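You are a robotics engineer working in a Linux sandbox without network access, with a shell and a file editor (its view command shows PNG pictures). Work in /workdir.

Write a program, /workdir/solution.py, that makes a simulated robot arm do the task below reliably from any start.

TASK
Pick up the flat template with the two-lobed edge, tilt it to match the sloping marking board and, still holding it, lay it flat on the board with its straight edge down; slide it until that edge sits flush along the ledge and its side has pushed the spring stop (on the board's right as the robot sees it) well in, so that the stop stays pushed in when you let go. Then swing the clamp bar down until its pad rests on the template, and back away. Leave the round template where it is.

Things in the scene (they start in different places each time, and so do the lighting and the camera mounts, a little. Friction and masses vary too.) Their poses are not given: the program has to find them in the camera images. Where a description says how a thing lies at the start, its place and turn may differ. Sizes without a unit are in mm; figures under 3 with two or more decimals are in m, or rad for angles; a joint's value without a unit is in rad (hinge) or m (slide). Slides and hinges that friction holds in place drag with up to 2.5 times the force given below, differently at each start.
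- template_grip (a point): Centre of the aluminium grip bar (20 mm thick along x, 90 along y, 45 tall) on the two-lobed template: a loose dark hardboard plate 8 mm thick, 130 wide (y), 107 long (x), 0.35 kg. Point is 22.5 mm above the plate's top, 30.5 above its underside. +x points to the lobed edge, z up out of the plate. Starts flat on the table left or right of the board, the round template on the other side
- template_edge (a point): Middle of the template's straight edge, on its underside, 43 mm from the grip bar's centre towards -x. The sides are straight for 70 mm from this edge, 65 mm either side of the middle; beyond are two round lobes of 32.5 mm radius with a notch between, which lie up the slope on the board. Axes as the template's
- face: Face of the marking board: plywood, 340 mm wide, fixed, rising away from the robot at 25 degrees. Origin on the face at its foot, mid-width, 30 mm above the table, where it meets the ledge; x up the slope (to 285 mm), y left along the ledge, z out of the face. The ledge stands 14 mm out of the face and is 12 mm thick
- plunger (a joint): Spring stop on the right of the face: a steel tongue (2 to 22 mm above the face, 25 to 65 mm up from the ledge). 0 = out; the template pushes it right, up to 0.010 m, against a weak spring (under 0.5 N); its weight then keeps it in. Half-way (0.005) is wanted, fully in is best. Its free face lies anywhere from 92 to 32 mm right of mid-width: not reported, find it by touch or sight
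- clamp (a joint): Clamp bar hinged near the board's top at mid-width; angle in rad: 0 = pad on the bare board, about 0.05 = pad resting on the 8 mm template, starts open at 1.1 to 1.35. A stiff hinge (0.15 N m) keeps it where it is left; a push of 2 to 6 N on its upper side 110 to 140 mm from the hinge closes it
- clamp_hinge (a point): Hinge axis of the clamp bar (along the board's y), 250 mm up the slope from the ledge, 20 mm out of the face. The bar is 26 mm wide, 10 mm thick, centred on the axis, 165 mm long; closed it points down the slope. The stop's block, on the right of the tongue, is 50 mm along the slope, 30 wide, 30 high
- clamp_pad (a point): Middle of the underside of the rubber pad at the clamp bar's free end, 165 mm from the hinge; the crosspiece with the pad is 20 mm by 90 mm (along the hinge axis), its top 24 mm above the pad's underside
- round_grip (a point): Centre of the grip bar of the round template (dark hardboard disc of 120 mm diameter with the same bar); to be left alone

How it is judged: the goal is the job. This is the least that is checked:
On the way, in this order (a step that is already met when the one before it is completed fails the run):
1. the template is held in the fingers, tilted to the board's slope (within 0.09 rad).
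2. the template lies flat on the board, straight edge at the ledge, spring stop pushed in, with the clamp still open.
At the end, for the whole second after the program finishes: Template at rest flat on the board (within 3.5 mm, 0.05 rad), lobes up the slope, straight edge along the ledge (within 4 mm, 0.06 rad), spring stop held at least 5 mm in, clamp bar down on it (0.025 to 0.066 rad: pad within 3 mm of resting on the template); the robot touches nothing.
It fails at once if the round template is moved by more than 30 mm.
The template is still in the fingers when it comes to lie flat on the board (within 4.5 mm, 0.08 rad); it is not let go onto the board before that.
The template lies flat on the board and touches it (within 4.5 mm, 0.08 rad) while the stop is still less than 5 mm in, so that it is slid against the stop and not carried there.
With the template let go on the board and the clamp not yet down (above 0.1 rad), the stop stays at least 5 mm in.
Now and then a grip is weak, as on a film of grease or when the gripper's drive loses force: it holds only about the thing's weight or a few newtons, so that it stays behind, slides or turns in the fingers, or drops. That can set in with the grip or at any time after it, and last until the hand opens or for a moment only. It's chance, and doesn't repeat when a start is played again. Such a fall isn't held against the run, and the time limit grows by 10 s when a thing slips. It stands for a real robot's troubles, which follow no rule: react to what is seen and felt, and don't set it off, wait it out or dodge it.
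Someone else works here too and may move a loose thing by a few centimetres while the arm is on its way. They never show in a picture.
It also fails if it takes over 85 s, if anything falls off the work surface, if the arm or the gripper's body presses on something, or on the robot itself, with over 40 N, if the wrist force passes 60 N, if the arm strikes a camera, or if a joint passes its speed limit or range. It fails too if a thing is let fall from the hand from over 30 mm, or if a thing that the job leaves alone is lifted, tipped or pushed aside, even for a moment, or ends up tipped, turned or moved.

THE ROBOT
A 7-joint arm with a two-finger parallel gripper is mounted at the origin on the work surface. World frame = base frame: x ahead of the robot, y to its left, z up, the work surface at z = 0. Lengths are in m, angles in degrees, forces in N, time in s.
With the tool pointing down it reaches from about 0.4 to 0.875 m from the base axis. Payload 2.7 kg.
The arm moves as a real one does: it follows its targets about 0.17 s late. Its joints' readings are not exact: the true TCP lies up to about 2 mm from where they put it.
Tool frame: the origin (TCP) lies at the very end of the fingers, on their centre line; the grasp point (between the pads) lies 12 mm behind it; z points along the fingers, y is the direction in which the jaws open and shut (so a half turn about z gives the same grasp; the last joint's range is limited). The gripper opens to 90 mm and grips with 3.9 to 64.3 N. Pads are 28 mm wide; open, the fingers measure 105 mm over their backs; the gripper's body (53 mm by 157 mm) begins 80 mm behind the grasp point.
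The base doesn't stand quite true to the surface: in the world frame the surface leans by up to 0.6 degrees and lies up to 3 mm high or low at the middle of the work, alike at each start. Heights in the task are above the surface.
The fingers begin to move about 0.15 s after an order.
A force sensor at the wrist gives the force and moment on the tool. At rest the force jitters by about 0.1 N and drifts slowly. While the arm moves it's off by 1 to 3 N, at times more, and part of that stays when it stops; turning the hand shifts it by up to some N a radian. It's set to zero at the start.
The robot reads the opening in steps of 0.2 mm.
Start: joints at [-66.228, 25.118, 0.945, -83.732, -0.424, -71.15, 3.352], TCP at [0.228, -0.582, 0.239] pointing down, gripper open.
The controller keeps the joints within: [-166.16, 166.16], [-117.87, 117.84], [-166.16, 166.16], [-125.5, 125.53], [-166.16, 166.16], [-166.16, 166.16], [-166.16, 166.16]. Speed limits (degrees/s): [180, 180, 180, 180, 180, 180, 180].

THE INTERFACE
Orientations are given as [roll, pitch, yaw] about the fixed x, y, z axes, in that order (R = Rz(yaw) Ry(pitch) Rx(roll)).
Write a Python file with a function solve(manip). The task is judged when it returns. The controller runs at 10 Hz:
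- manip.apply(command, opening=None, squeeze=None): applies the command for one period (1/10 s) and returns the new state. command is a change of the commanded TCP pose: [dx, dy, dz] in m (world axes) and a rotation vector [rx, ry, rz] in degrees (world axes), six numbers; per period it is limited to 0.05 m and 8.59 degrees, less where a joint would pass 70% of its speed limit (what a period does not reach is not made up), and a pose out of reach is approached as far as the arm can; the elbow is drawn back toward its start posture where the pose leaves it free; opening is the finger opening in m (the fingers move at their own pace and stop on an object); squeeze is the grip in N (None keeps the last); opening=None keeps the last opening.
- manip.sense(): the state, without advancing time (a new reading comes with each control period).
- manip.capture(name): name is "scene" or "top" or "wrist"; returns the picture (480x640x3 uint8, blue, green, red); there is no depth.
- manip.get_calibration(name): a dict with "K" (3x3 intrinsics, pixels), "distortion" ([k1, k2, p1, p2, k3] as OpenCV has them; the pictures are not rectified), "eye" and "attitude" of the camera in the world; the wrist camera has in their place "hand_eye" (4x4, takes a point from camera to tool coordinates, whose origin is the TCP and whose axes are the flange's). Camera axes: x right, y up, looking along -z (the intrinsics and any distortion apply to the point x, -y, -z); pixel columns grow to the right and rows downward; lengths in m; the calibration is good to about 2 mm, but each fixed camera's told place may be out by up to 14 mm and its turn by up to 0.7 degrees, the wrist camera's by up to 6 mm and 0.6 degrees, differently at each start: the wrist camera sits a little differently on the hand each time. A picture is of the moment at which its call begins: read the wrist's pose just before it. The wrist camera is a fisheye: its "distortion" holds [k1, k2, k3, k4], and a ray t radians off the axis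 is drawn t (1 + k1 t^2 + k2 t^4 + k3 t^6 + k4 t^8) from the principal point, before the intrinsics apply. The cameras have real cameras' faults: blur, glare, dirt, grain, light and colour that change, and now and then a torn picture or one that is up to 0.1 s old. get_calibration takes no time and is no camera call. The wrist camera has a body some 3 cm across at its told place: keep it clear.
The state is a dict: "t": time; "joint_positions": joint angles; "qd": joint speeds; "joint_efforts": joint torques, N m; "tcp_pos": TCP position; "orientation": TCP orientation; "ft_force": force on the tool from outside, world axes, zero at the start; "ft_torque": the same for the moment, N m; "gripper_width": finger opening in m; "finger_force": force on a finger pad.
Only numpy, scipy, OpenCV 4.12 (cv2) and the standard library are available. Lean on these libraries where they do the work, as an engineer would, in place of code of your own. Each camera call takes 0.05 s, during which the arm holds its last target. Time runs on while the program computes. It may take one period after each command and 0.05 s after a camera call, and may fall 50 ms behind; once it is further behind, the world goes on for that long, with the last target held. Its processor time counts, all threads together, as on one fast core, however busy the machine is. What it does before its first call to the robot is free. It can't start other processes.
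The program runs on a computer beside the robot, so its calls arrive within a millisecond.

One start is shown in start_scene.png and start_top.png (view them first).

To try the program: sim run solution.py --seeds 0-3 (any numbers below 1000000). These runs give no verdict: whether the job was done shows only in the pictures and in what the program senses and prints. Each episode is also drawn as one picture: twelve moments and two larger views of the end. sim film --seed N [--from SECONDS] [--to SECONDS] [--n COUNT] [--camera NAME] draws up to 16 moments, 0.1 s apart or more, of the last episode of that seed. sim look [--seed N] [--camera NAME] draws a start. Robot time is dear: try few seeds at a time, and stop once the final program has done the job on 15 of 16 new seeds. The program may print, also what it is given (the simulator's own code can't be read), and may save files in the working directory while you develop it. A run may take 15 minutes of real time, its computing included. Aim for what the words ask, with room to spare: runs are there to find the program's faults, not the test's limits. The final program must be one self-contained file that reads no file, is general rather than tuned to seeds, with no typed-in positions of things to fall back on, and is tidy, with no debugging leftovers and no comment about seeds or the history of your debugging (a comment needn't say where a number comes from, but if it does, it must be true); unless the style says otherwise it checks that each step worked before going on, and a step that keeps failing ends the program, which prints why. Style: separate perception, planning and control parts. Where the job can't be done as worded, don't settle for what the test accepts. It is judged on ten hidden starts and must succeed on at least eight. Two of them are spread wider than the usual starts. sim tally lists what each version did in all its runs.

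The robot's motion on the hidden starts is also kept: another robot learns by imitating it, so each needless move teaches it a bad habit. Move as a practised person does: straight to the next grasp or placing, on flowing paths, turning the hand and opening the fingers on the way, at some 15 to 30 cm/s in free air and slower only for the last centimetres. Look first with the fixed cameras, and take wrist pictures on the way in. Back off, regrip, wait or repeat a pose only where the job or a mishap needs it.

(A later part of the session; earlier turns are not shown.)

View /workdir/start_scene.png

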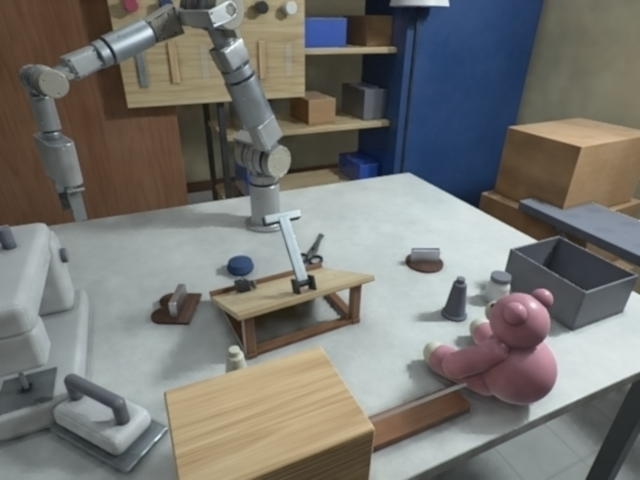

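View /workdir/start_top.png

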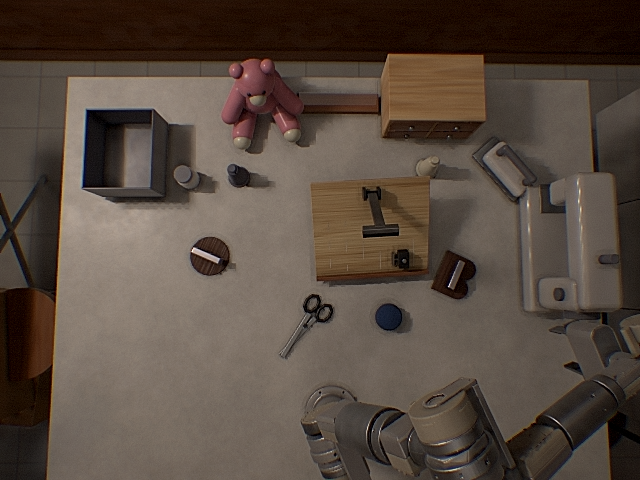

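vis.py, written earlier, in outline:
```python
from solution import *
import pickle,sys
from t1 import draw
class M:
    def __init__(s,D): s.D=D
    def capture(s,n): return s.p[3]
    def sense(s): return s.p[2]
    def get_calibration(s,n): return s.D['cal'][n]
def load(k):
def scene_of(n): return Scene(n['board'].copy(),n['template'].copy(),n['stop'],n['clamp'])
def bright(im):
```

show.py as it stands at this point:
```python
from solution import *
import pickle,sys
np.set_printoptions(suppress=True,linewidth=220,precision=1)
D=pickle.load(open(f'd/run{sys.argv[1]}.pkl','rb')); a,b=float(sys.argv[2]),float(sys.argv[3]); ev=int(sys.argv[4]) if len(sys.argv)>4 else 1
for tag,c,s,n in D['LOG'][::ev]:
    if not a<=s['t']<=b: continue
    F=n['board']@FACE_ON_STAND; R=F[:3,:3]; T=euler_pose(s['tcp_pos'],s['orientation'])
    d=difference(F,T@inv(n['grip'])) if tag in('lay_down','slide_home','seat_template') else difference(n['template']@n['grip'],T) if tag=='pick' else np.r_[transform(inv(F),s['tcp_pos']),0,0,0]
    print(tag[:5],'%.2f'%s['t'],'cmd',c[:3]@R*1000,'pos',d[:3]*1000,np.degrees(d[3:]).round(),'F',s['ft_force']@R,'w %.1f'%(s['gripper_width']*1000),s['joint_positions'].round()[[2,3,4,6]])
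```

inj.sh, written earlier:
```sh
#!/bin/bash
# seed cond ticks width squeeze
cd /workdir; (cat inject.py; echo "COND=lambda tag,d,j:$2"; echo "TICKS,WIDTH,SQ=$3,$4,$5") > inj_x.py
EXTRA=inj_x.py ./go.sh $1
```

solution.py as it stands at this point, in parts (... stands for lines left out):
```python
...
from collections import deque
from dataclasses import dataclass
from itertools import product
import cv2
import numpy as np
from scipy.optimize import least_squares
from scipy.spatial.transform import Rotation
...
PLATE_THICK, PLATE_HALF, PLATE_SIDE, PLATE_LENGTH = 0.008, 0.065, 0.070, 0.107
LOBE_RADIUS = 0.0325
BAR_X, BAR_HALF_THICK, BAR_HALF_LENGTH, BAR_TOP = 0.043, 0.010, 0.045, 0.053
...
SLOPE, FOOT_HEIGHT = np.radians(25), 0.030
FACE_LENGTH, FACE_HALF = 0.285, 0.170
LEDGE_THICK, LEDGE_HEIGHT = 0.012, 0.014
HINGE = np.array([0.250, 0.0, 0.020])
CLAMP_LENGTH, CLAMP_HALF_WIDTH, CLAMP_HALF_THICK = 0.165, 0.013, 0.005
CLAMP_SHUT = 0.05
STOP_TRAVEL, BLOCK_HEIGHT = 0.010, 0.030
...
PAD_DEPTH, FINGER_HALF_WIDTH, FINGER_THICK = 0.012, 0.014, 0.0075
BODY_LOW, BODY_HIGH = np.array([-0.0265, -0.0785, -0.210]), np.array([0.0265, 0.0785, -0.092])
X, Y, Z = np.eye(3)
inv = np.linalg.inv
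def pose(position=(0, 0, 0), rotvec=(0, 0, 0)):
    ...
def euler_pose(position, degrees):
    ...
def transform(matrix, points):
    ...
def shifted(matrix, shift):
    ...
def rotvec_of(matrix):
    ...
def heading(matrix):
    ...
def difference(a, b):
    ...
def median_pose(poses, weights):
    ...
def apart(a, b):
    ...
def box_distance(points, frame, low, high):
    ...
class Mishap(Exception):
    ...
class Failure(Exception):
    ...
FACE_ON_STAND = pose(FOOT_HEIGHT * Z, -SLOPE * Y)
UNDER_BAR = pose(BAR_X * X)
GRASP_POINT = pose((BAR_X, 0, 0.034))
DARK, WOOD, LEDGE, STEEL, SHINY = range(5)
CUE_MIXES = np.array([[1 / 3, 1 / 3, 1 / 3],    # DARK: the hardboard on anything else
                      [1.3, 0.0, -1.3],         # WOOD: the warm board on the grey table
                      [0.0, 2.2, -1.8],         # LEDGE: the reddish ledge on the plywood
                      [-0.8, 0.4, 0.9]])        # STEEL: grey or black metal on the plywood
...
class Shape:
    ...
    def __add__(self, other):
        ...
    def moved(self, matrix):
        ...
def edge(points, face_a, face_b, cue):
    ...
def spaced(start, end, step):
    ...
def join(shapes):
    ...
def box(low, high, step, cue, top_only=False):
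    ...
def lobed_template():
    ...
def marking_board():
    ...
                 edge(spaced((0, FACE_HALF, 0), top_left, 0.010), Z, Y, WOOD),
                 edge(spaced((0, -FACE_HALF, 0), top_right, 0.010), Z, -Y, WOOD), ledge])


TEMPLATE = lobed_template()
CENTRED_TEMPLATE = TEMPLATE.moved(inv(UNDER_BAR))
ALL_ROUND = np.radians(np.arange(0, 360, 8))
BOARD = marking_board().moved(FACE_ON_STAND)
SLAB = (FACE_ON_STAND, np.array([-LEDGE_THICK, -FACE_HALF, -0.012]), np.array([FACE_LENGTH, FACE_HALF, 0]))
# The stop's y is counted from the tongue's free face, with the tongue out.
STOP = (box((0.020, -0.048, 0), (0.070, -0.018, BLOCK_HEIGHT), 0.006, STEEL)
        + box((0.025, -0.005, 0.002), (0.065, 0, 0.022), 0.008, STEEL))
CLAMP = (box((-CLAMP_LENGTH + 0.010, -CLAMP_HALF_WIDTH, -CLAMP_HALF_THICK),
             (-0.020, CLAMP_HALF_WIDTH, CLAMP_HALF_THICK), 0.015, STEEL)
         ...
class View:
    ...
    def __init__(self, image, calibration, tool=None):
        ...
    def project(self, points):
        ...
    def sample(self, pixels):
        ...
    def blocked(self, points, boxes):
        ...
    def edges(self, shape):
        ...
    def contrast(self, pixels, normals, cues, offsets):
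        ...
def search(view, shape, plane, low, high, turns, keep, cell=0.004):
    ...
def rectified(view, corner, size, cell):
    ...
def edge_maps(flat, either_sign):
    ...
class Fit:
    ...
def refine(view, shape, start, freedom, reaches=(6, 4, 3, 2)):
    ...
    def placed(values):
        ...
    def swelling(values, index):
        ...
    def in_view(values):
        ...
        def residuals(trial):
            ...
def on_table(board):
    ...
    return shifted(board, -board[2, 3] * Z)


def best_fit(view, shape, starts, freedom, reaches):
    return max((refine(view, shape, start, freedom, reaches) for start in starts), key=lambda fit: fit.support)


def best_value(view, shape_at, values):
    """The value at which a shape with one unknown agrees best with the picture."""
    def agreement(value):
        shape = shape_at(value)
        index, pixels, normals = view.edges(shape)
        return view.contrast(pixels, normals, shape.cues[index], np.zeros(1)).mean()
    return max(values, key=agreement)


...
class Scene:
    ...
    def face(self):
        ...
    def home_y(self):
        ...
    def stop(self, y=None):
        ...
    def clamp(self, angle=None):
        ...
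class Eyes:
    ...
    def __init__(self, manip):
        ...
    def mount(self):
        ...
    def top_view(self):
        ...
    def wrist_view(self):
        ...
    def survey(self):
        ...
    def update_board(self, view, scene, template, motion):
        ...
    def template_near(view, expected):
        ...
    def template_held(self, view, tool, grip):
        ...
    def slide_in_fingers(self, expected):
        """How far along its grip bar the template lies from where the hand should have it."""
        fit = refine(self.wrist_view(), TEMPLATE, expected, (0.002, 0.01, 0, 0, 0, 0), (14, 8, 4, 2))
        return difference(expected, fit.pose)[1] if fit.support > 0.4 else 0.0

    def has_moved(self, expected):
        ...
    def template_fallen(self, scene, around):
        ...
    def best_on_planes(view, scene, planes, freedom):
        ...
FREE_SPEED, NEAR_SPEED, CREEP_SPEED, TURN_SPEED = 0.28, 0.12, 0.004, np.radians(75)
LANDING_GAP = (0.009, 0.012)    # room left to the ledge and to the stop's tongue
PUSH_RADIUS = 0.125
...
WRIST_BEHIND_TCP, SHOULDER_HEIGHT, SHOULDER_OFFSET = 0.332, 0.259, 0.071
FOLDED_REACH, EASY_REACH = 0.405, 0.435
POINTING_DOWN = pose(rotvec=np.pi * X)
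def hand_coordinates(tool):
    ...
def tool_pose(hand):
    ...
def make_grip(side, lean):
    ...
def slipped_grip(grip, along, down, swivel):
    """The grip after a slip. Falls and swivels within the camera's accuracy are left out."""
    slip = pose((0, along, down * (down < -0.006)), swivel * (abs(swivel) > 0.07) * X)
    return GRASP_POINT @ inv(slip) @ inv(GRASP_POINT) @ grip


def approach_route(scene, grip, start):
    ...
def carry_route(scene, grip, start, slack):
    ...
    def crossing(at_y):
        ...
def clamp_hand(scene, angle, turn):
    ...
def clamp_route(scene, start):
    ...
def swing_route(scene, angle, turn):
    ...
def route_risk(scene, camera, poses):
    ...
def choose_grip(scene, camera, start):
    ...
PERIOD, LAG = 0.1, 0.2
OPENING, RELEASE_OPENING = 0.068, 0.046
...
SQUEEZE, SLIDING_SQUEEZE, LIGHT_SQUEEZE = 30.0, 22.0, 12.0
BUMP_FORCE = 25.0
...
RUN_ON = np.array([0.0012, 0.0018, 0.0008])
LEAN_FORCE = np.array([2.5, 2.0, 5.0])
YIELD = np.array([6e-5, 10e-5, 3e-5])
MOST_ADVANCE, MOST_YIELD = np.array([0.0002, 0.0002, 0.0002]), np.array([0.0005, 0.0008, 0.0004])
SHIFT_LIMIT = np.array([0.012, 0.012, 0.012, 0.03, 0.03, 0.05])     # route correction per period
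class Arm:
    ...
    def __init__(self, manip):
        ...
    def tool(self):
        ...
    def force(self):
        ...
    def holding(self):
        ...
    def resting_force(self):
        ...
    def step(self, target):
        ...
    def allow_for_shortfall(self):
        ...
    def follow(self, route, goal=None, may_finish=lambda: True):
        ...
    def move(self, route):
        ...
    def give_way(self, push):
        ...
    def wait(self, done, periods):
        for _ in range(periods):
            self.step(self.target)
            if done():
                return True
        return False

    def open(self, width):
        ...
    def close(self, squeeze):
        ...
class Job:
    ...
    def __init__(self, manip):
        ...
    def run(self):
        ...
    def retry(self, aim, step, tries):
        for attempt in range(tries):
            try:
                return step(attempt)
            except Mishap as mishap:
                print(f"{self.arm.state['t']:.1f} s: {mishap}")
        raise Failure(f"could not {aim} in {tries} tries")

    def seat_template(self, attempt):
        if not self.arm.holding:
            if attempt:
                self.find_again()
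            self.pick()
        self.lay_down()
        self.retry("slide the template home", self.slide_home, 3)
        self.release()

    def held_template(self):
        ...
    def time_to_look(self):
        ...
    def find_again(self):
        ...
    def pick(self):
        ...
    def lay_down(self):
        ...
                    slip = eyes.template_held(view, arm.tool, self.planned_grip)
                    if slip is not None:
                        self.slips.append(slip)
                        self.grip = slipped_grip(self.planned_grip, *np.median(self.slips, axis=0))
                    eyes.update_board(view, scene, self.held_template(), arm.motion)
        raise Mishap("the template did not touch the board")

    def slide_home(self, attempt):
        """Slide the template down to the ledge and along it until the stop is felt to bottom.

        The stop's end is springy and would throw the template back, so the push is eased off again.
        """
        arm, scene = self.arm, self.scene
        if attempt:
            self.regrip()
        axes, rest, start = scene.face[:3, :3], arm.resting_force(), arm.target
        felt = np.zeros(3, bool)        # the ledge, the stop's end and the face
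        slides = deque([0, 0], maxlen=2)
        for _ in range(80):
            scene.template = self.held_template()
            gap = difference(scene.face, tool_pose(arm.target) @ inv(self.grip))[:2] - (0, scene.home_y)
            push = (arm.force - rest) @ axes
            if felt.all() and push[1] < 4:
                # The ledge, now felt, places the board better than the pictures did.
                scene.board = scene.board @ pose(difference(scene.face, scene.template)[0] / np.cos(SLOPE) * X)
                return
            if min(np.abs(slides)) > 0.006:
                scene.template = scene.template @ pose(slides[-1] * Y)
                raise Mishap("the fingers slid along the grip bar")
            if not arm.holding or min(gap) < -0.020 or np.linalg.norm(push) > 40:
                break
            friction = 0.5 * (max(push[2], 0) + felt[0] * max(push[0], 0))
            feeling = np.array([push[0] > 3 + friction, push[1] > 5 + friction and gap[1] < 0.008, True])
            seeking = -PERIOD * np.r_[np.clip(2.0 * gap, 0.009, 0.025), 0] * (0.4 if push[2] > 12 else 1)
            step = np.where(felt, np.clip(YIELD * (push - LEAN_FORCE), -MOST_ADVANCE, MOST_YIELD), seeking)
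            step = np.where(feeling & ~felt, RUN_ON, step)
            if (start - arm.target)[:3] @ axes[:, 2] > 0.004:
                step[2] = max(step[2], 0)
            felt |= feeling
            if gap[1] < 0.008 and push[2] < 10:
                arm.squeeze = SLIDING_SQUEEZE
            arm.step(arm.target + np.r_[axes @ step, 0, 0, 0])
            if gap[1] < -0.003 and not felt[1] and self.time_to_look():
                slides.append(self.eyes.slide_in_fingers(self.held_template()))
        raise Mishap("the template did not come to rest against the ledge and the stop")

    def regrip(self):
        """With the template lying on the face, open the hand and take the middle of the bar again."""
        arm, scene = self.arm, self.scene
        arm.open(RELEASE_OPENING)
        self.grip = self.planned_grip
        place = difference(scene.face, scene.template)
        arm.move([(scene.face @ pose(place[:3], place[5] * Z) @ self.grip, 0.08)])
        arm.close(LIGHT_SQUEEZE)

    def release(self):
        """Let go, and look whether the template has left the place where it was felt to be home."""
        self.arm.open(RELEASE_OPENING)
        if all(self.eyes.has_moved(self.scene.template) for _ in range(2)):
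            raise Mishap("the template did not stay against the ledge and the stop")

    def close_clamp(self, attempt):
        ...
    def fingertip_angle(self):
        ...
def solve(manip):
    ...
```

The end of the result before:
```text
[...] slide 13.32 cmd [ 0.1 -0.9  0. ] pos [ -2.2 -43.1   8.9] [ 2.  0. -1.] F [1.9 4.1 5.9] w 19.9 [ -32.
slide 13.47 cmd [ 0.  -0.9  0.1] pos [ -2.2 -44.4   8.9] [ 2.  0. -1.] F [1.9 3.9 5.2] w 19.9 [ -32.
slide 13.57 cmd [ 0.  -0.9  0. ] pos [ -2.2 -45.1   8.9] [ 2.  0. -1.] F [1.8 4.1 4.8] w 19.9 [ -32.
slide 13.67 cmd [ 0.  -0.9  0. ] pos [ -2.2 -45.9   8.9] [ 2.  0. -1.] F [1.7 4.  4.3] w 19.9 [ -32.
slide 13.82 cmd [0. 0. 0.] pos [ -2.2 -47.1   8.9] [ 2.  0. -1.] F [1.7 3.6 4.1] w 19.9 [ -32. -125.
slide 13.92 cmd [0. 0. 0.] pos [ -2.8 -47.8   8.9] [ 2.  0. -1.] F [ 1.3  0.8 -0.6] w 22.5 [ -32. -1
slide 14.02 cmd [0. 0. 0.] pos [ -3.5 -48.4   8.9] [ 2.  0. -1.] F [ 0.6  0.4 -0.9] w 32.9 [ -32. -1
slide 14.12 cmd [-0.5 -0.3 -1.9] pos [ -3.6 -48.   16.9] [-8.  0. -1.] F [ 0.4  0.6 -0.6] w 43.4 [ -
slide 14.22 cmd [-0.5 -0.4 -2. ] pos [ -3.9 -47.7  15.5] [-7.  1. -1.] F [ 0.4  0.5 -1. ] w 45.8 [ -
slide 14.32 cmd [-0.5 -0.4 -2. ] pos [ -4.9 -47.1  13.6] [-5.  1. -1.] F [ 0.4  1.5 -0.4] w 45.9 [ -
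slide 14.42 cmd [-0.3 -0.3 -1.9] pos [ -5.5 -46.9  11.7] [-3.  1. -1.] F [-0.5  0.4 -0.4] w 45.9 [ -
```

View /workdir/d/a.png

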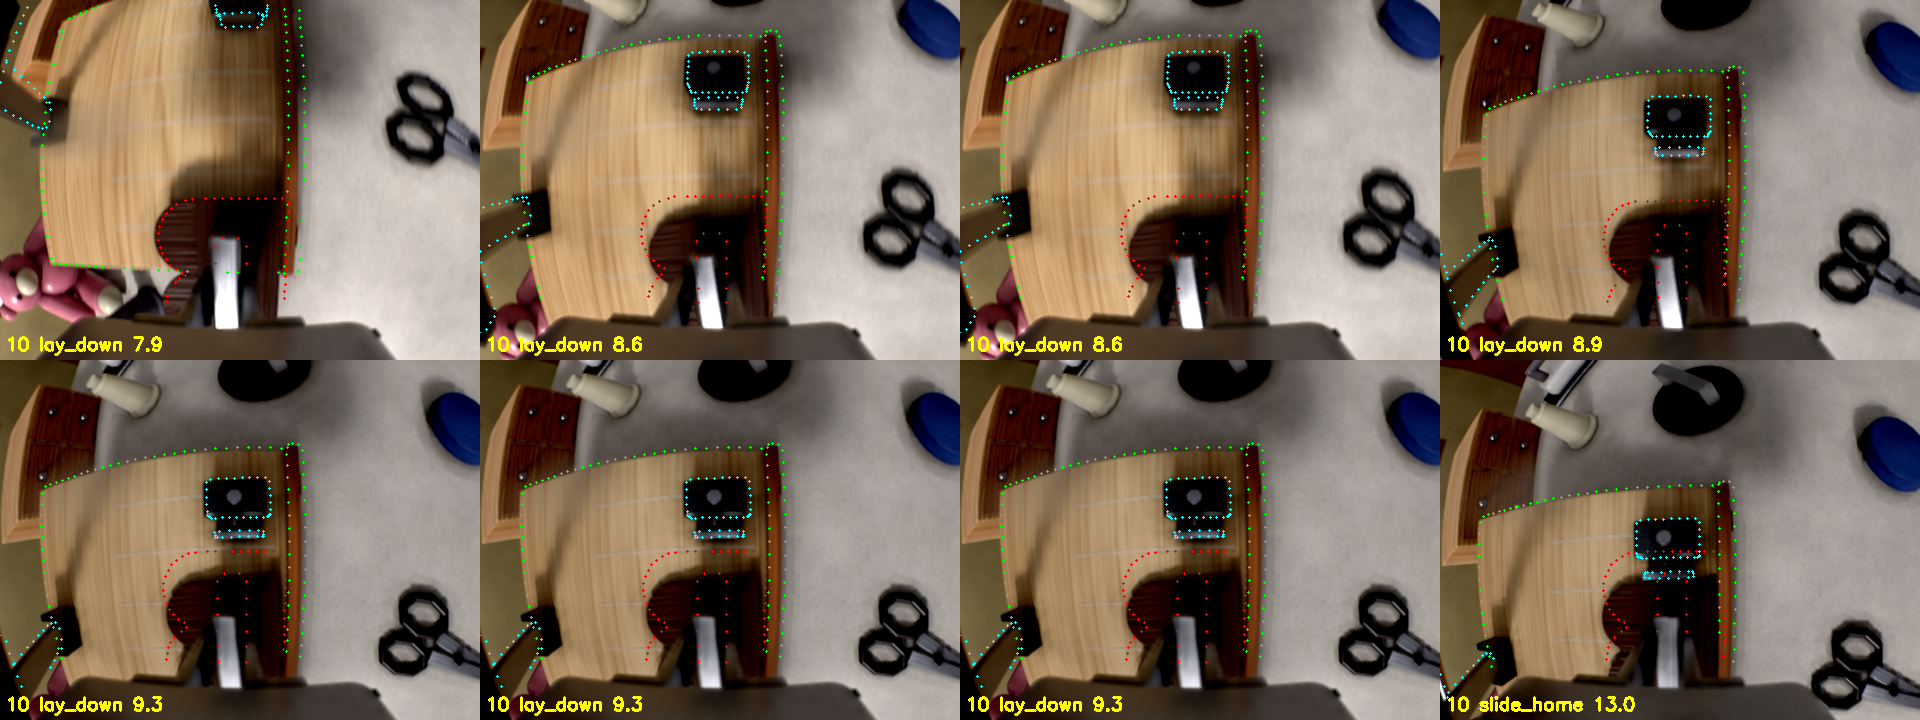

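```bash
cd /workdir && cp d/run10.pkl d/run110.pkl; cat > rp7.py <<'E'
from vis import *
from multiprocessing import Pool
import time
def one(k):
    D,m,e=load(k); L=D['LOG']; o=[]; e.calibration=dict(top=D['cal']['top'],wrist=dict(D['cal']['wrist']))
    g0=[l for l in L if l[0]=='pick'][0][3]['grip']
    for p in D['PIC'][1:]:
        if p[0] not in('lay_down','slide_home') or p[1]!='wrist': continue
        m.p=p; T=euler_pose(p[2]['tcp_pos'],p[2]['orientation']); view=e.wrist_view()
        centre = T @ inv(g0) @ GRASP_POINT
        shape, freedom = TEMPLATE.moved(inv(GRASP_POINT)), (0.005, 0.01, 0.01, 0.1, 0, 0.01)
        fit = refine(view, shape, centre, freedom, (8, 5, 3, 2)); t0=time.process_time()
        starts = [centre @ pose((0, along, -down), swivel * X) for along, down, swivel in product((-.03,-0.015, 0, 0.015,.03), (0, 0.018), (-0.3, 0, 0.3))]
        rough = max((refine(view,shape,s,freedom,(8,)) for s in starts),key=lambda f:f.support*(f.count>=25))
        other = refine(view, shape, rough.pose, freedom, (8, 5, 3, 2)); t=time.process_time()-t0
        f=lambda f:'%.2f n%d(%d,%d,%d)'%(f.support,f.count,*(difference(centre,f.pose)[1:4]*(1e3,1e3,57)))
        o.append(f(fit)+(' W'+f(other) if other.support>fit.support+.05 else ''))
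        if p[0]=='lay_down' and fit.support>.6: e.template_held(view,T,g0)
    return k+' %.2f '%t+' | '.join(o[:22:1 if k in('110','3') else 2])
with Pool(4) as p: print('\n'.join(p.map(one,[str(k) for k in [110,3,0,1,4,5,6,7,9,11,12,13,14,15,16,17,18,19]])))
E
OMP_NUM_THREADS=1 python3 rp7.py
```

```text
110 0.12 0.94 n51(5,-6,0) | 0.92 n53(5,-5,0) | 0.91 n53(5,-4,0) | 0.92 n53(5,-3,0) | 0.85 n52(3,0,0) | 0.56 n48(2,-7,-2) W0.71 n58(-12,-4,25) | 0.50 n46(5,0,3) W0.58 n43(22,-54,19) | 0.51 n53(-5,3,9) W0.62 n50(4,-35,31) | 0.51 n57(-5,-10,8) W0.77 n43(24,-26,0) | 0.46 n56(-6,5,10) W0.79 n38(28,-29,3) | 0.48 n54(-3,-2,11) W0.92 n39(28,-32,2) | 0.47 n53(-2,-4,9) W0.82 n38(30,-36,2) | 0.45 n55(-2,1,11) W0.90 n41(26,-27,6) | 0.49 n57(-3,3,1) W0.79 n39(32,-22,-8) | 0.44 n57(-3,-10,5) W0.78 n40(23,-8,7) | 0.44 n54(2,-5,3) W0.68 n41(17,-13,15) | 0.44 n54(0,-3,6) W0.73 n41(27,-32,-10)
3 0.12 0.79 n56(-4,7,0) | 0.95 n56(-3,8,-1) | 0.95 n56(-3,5,0) | 0.87 n55(-2,4,0) | 0.86 n56(-2,4,0) | 0.83 n54(-2,4,0) | 0.73 n56(-2,5,0) | 0.84 n57(-3,6,0) | 0.77 n56(-2,4,0) | 0.66 n56(-2,4,0) | 0.64 n56(-2,4,0) | 0.59 n56(-2,4,0) | 0.72 n57(-3,5,-1) | 0.65 n57(-5,10,0) | 0.63 n51(4,1,-1) | 0.61 n51(5,1,-1)
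0 0.12 1.00 n53(3,5,0) | 1.00 n51(3,5,0) | 0.98 n53(3,6,-1) | 0.98 n53(3,5,-1) | 1.00 n52(3,5,-1) | 1.00 n52(3,4,-1) | 0.92 n53(4,6,-1) | 0.85 n52(3,6,-4) | 0.96 n53(2,3,-3)
1 0.12 0.71 n52(2,0,-1) | 0.87 n55(1,0,-1) | 0.75 n55(1,1,0) | 0.54 n54(2,0,0) | 0.62 n53(2,0,-1) | 0.62 n53(2,0,-1)
4 0.11 0.79 n53(1,0,-1) | 0.98 n51(0,-4,-1) | 0.98 n51(1,-3,-1) | 0.96 n53(1,-2,-1) | 0.83 n52(0,-3,-2) | 0.94 n53(0,-3,-2)
5 0.12 0.43 n53(5,1,-4) W0.49 n53(0,9,-1) | 0.81 n53(4,-2,-2) | 0.67 n52(4,-2,-1) | 0.62 n53(4,-2,-1) | 0.58 n53(4,-1,-1) | 0.47 n53(4,-1,-1)
6 0.12 0.96 n53(1,6,1) | 0.96 n53(1,5,0) | 0.83 n53(1,6,1) | 0.85 n53(2,9,0) | 0.89 n53(2,8,0) | 0.83 n53(2,7,-1) | 0.87 n52(2,8,-1) | 0.83 n53(2,7,-1) | 0.96 n52(1,5,-3)
7 0.11 0.85 n52(-2,-6,2) | 0.98 n49(-3,3,0) | 0.98 n49(-4,1,-1) | 0.85 n48(-5,0,-1) | 0.96 n49(-4,0,-1) | 0.94 n49(-4,0,-2) | 0.92 n49(-4,0,-1) | 0.88 n50(-4,2,-3)
9 0.11 0.96 n56(0,4,0) | 0.96 n54(0,3,0) | 0.96 n53(0,3,2) | 0.96 n54(0,5,2) | 0.95 n55(1,3,0) | 0.98 n54(0,5,0) | 0.93 n55(0,4,0) | 0.81 n53(0,8,0) | 0.87 n54(0,5,0)
11 0.11 0.96 n49(-5,-3,-2) | 0.96 n49(-5,0,0) | 0.94 n49(-5,0,0) | 0.92 n49(-5,-1,-2) | 0.96 n49(-5,0,-1) | 0.80 n49(-5,-1,-1) | 0.82 n49(-5,0,-2)
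12 0.11 0.52 n52(2,2,0) | 0.84 n51(3,4,0) | 0.76 n51(2,1,0) | 0.59 n54(2,3,-1) | 0.68 n53(2,3,-1) | 0.49 n53(2,0,0) | 0.59 n51(3,4,0)
13 0.12 0.91 n57(-2,1,0) | 0.96 n54(-1,0,0) | 0.98 n54(-2,2,0) | 0.95 n55(-2,2,0) | 0.76 n54(-2,1,0) | 0.80 n56(-2,2,0)
14 0.11 0.96 n56(-3,4,1) | 0.96 n55(-2,2,0) | 0.95 n56(-1,3,-1) | 0.93 n56(-1,2,-1) | 0.79 n56(-2,4,-1) | 0.54 n56(-2,2,-1) | 0.62 n56(-1,3,-1)
15 0.12 0.98 n53(0,1,1) | 0.96 n56(0,3,0) | 1.00 n54(-1,4,0) | 0.96 n56(-1,4,0) | 0.88 n57(-1,3,0) | 0.84 n57(-1,3,0) | 0.85 n55(0,6,0) | 0.95 n56(0,6,0) | 0.85 n54(2,6,1)
16 0.11 0.97 n58(-2,1,1) | 0.95 n58(-2,0,1) | 0.97 n58(-3,4,0) | 1.00 n58(-3,4,0) | 0.95 n57(-3,2,0) | 0.90 n58(-3,2,0) | 0.81 n59(-3,4,0) W0.86 n59(-3,4,0) | 0.78 n59(-3,4,-1)
17 0.11 0.55 n49(-3,2,1) | 0.81 n48(-3,5,0) | 0.69 n49(-3,1,0) | 0.88 n49(-3,1,0) | 0.76 n50(-2,8,-1) | 0.74 n50(-2,7,0) | 0.80 n50(-3,3,0)
18 0.11 0.62 n55(-1,2,0) | 0.70 n56(0,2,-1) | 0.88 n56(-1,4,-1) | 0.71 n55(-1,5,-1) | 0.67 n54(-1,3,-1) | 0.45 n56(-1,4,-1) | 0.49 n55(0,0,-1)
19 0.11 0.45 n55(7,4,1) | 0.50 n50(-4,-1,1) | 0.66 n50(-4,0,0) | 0.92 n48(-5,-3,0) | 0.94 n48(-4,-2,-1) | 0.77 n48(-4,0,0) | 0.63 n49(-4,-1,0) | 0.75 n52(-1,3,2)
```

```bash
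cd /workdir && python3 - <<'E'
s=open('solution.py').read()
def rep(a,b):
    global s
    assert s.count(a)==1,(s.count(a),a)
    s=s.replace(a,b)
rep('''        fit = refine(view, shape, centre, freedom, (8, 5, 3, 2))
        if fit.support < 0.45:
            starts = [centre @ pose((0, along, -down), swivel * X)
                      for along, down, swivel in product((-0.015, 0, 0.015), (0, 0.018), (-0.3, 0, 0.3))]
            rough = best_fit(view, shape, starts, freedom, (8,))
            other = refine(view, shape, rough.pose, freedom, (8, 5, 3, 2))
            fit = other if other.support > fit.support + 0.1 else fit
        if fit.support < 0.45 or fit.count < 30:
''','''        slips = [(along, 0) for along in ALONG_BAR] + [(0, -0.3), (0, 0.3)]
        others = [centre @ pose((0, along, -down), swivel * X) for along, swivel in slips for down in (0, 0.018)]
        fit = fit_or_better(view, shape, centre, others, freedom)
        if fit.support < 0.45 or fit.count < 30:
''')
rep('''def best_value(''','''def fit_or_better(view, shape, expected, others, freedom):
    """The fit where a shape is expected, unless that is poor and another start gives a clearly better one."""
    fit = refine(view, shape, expected, freedom, (8, 5, 3, 2))
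    if fit.support > 0.65:
        return fit
    other = refine(view, shape, best_fit(view, shape, others, freedom, (8,)).pose, freedom, (8, 5, 3, 2))
    return other if other.support > fit.support + 0.12 and other.count >= 30 else fit


def best_value(''')
rep('''        fit = refine(self.wrist_view(), TEMPLATE, expected, (0.002, 0.01, 0, 0, 0, 0), (14, 8, 4, 2))
        return difference(expected, fit.pose)[1] if fit.support > 0.4 else 0.0
''','''        others = [expected @ pose(along * Y) for along in ALONG_BAR]
        fit = fit_or_better(self.wrist_view(), TEMPLATE, expected, others, (0.002, 0.01, 0, 0, 0, 0))
        return difference(expected, fit.pose)[1] if fit.support > 0.4 else 0.0
''')
rep("BOARD = marking_board()","ALONG_BAR = np.linspace(-0.028, 0.028, 5)\nBOARD = marking_board()")
rep("down * (down < -0.006)","max(down, -0.025) * (down < -0.006)")
rep('''        self.retry("slide the template home", self.slide_home, 3)
        self.release()
''','''        self.check_grip()
        if not self.slide_home():
            self.regrip()
            if not self.slide_home():
                raise Mishap("the fingers keep sliding along the grip bar")
        self.release()
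''')
rep('''    def slide_home(self, attempt):
        """Slide the template down to the ledge and along it until the stop is felt to bottom.

        The stop's end is springy and would throw the template back, so the push is eased off again.
        """
        arm, scene = self.arm, self.scene
        if attempt:
            self.regrip()
''','''    def on_face(self, template):
        """A template's pose brought down flat onto the face."""
        x, y, *_, turn = difference(self.scene.face, template)
        return self.scene.face @ pose((x, y, 0), turn * Z)

    def check_grip(self):
        """If the template has shifted in the fingers, take its place from the face that it now lies on."""
        held = self.held_template()
        lying = self.on_face(held)
        if apart(held, lying) > 0.007 or apart(held, self.arm.tool @ inv(self.planned_grip)) > 0.008:
            self.grip = inv(lying @ pose(self.eyes.slide_in_fingers(lying) * Y)) @ self.arm.tool

    def slide_home(self):
        """Slide the template down to the ledge and along it until the stop is felt to bottom.

        The stop's end is springy and would throw the template back, so the push is eased off again.
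        Returns False if the fingers slide along the grip bar instead.
        """
        arm, scene = self.arm, self.scene
''')
rep('''np.cos(SLOPE) * X)
                return
''','''np.cos(SLOPE) * X)
                return True
''')
rep('''                raise Mishap("the fingers slid along the grip bar")
''','''                return False
''')
rep('''        arm.open(RELEASE_OPENING)
        self.grip = self.planned_grip
        place = difference(scene.face, scene.template)
        arm.move([(scene.face @ pose(place[:3], place[5] * Z) @ self.grip, 0.08)])
''','''        self.report("the fingers slid along the grip bar")
        arm.open(RELEASE_OPENING)
        self.grip = self.planned_grip
        self.slips.clear()
        arm.move([(self.on_face(scene.template) @ self.grip, 0.08)])
''')
rep('''                print(f"{self.arm.state['t']:.1f} s: {mishap}")
        raise Failure(f"could not {aim} in {tries} tries")
''','''                self.report(mishap)
        raise Failure(f"could not {aim} in {tries} tries")

    def report(self, mishap):
        print(f"{self.arm.state['t']:.1f} s: {mishap}")
''')
open('solution.py','w').write(s)
E
./inj.sh 10 "tag=='lay_down' and abs(d[1])<0.17" 9 0.024 None;  python3 show.py 10 9 16 2| cut -c1-100
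```

View /workdir/pics/film_55_2.png

```text
seed 10: ran (26.26 s, 1.11 s of it while the program computed)
  peaks (forces smoothed over 0.04 s; joint_speed as a share of its limit): {'wrist_N': 26.0, 'joint_speed': 0.5}
  printed:
    inject at 8.0333 [0.006 0.168 0.025]
    9.7 s: the template slipped out of the fingers
seed 10 drawn, picture: /workdir/pics/film_58_10.png
lay_d 9.32 cmd [ 1.9 -4.5 -3.6] pos [ 9.2  2.7 20.5] [-0. -0. -0.] F [ 0.1  0.2 -1.3] w 24.0 [ -17. 
lay_d 9.68 cmd [-0.   0.5 -2.1] pos [ 10.1 -10.2  14.3] [ 0. -0.  0.] F [ 0.3  0.7 -0.7] w 0.7 [ -15
find_ 9.88 cmd [ 0.2 -0.1 10. ] pos [ 51.9 -11.   34.4] [0. 0. 0.] F [ 0.1  0.  -0.3] w 3.0 [ -15. -
find_ 10.07 cmd [ 0.2 -0.1 14.9] pos [ 50.2 -10.2  50.4] [0. 0. 0.] F [-0.4 -0.3 -1.1] w 25.2 [ -17.
find_ 10.28 cmd [ 0.1 -0.   4.9] pos [ 53.4 -10.5  78.3] [0. 0. 0.] F [0.3 0.3 0.6] w 49.3 [ -21. -1
find_ 10.47 cmd [0. 0. 0.] pos [ 54.4 -10.7  90.6] [0. 0. 0.] F [ 0.4  0.3 -0.8] w 67.1 [ -22. -125.
pick 11.41 cmd [-1.2 12.9  5.3] pos [ 92.7  -6.2 -72.2] [ 0. -0.  2.] F [ 0.5  0.1 -0.8] w 68.0 [ -2
pick 11.61 cmd [-2.3 24.4  9.5] pos [ 70.2  -4.9 -81.3] [-0.  0.  2.] F [ 1.6 -0.5 -0.6] w 68.0 [ -2
pick 11.86 cmd [-1.1 11.5 -1.8] pos [ 26.8  -3.2 -96.9] [ 0. -0.  1.] F [-0.   0.4  0.3] w 68.0 [ -2
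pick 12.11 cmd [  0.2   1.6 -12. ] pos [ 10.3  -0.7 -94.5] [ 0. -0.  2.] F [ 0.5  1.  -0.3] w 68.0 [
pick 12.31 cmd [ 0.2  1.6 -8.4] pos [  5.8  -1.2 -75.5] [0. 0. 1.] F [ 0.1 -0.2 -0.9] w 68.0 [ -29. 
pick 12.61 cmd [-0.1 -1.5 -8.4] pos [ -4.1  -1.8 -54.4] [0. 0. 0.] F [ 0.1  0.7 -0.3] w 68.0 [ -26. 
pick 12.81 cmd [ -0.1  -1.5 -12. ] pos [ -2.9  -2.5 -38.4] [ 0. -0.  0.] F [ 1.2  0.5 -0.7] w 68.0 [
pick 13.01 cmd [-0.  -0.  -6.5] pos [ -0.5  -1.5 -17.7] [0. 0. 0.] F [ 0.7  0.8 -1.4] w 68.0 [ -23. 
pick 13.21 cmd [0. 0. 0.] pos [ 0.3  0.1 -3.8] [-0.  0.  0.] F [ 0.1  0.5 -0.6] w 68.0 [ -22. -123. 
pick 13.41 cmd [0. 0. 0.] pos [-0.3 -1.  -1.3] [-0.  0.  0.] F [ 0.4  0.4 -0.8] w 54.9 [ -22. -123. 
pick 13.61 cmd [0. 0. 0.] pos [-0.8 -1.2 -1.1] [ 0. -0.  0.] F [ 0.4  0.4 -0.7] w 31.2 [ -22. -123. 
lay_d 13.81 cmd [0.2 0.2 5. ] pos [ 1.8 87.7  1. ] [0. 0. 3.] F [-1.2 -1.8  6.1] w 19.9 [ -22. -123.
lay_d 14.01 cmd [ 0.2 -7.3  6.1] pos [ 1.2 86.9  5.3] [-0.  0.  4.] F [-0.6  1.2 -4.9] w 19.9 [ -22.
lay_d 14.26 cmd [  0.1 -15.9   1.1] pos [ 5.3 72.6 22. ] [ 0. -0.  3.] F [-1.4  1.8 -3.8] w 19.9 [ -
lay_d 14.46 cmd [  0.9 -14.1  -1.2] pos [ 5.2 40.7 26.1] [-0. -0.  1.] F [-1.2 -0.7 -4.2] w 19.9 [ -
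lay_d 14.71 cmd [ 1.8 -6.8 -3.1] pos [ 4.7 11.4 24.4] [-0.  0.  0.] F [-1.4  0.8 -3.9] w 20.0 [ -21.
lay_d 14.96 cmd [ 0.9 -1.7 -2.9] pos [ 8.4 -2.6 18.9] [-0. -0. -0.] F [-0.9  0.4 -3.9] w 20.0 [ -18.
lay_d 15.16 cmd [-0.  -1.  -1.7] pos [ 9.  -3.4 13.6] [-0. -0. -0.] F [-0.7  0.6 -4.1] w 20.0 [ -17.
lay_d 15.41 cmd [ 0.2 -0.8 -1. ] pos [ 7.7 -3.8  8.4] [-0.  0. -0.] F [-1.   0.8 -3.7] w 20.0 [ -16.
lay_d 15.61 cmd [ 0.2 -0.4 -0.5] pos [ 9.4 -4.9  6.2] [-0.  0. -0.] F [-0.9  0.2 -3.8] w 20.0 [ -15.
lay_d 15.81 cmd [-0.  -0.  -0.4] pos [10.  -5.6  5.2] [-0.  0. -0.] F [-1.   0.3 -4.2] w 20.0 [ -15.
```

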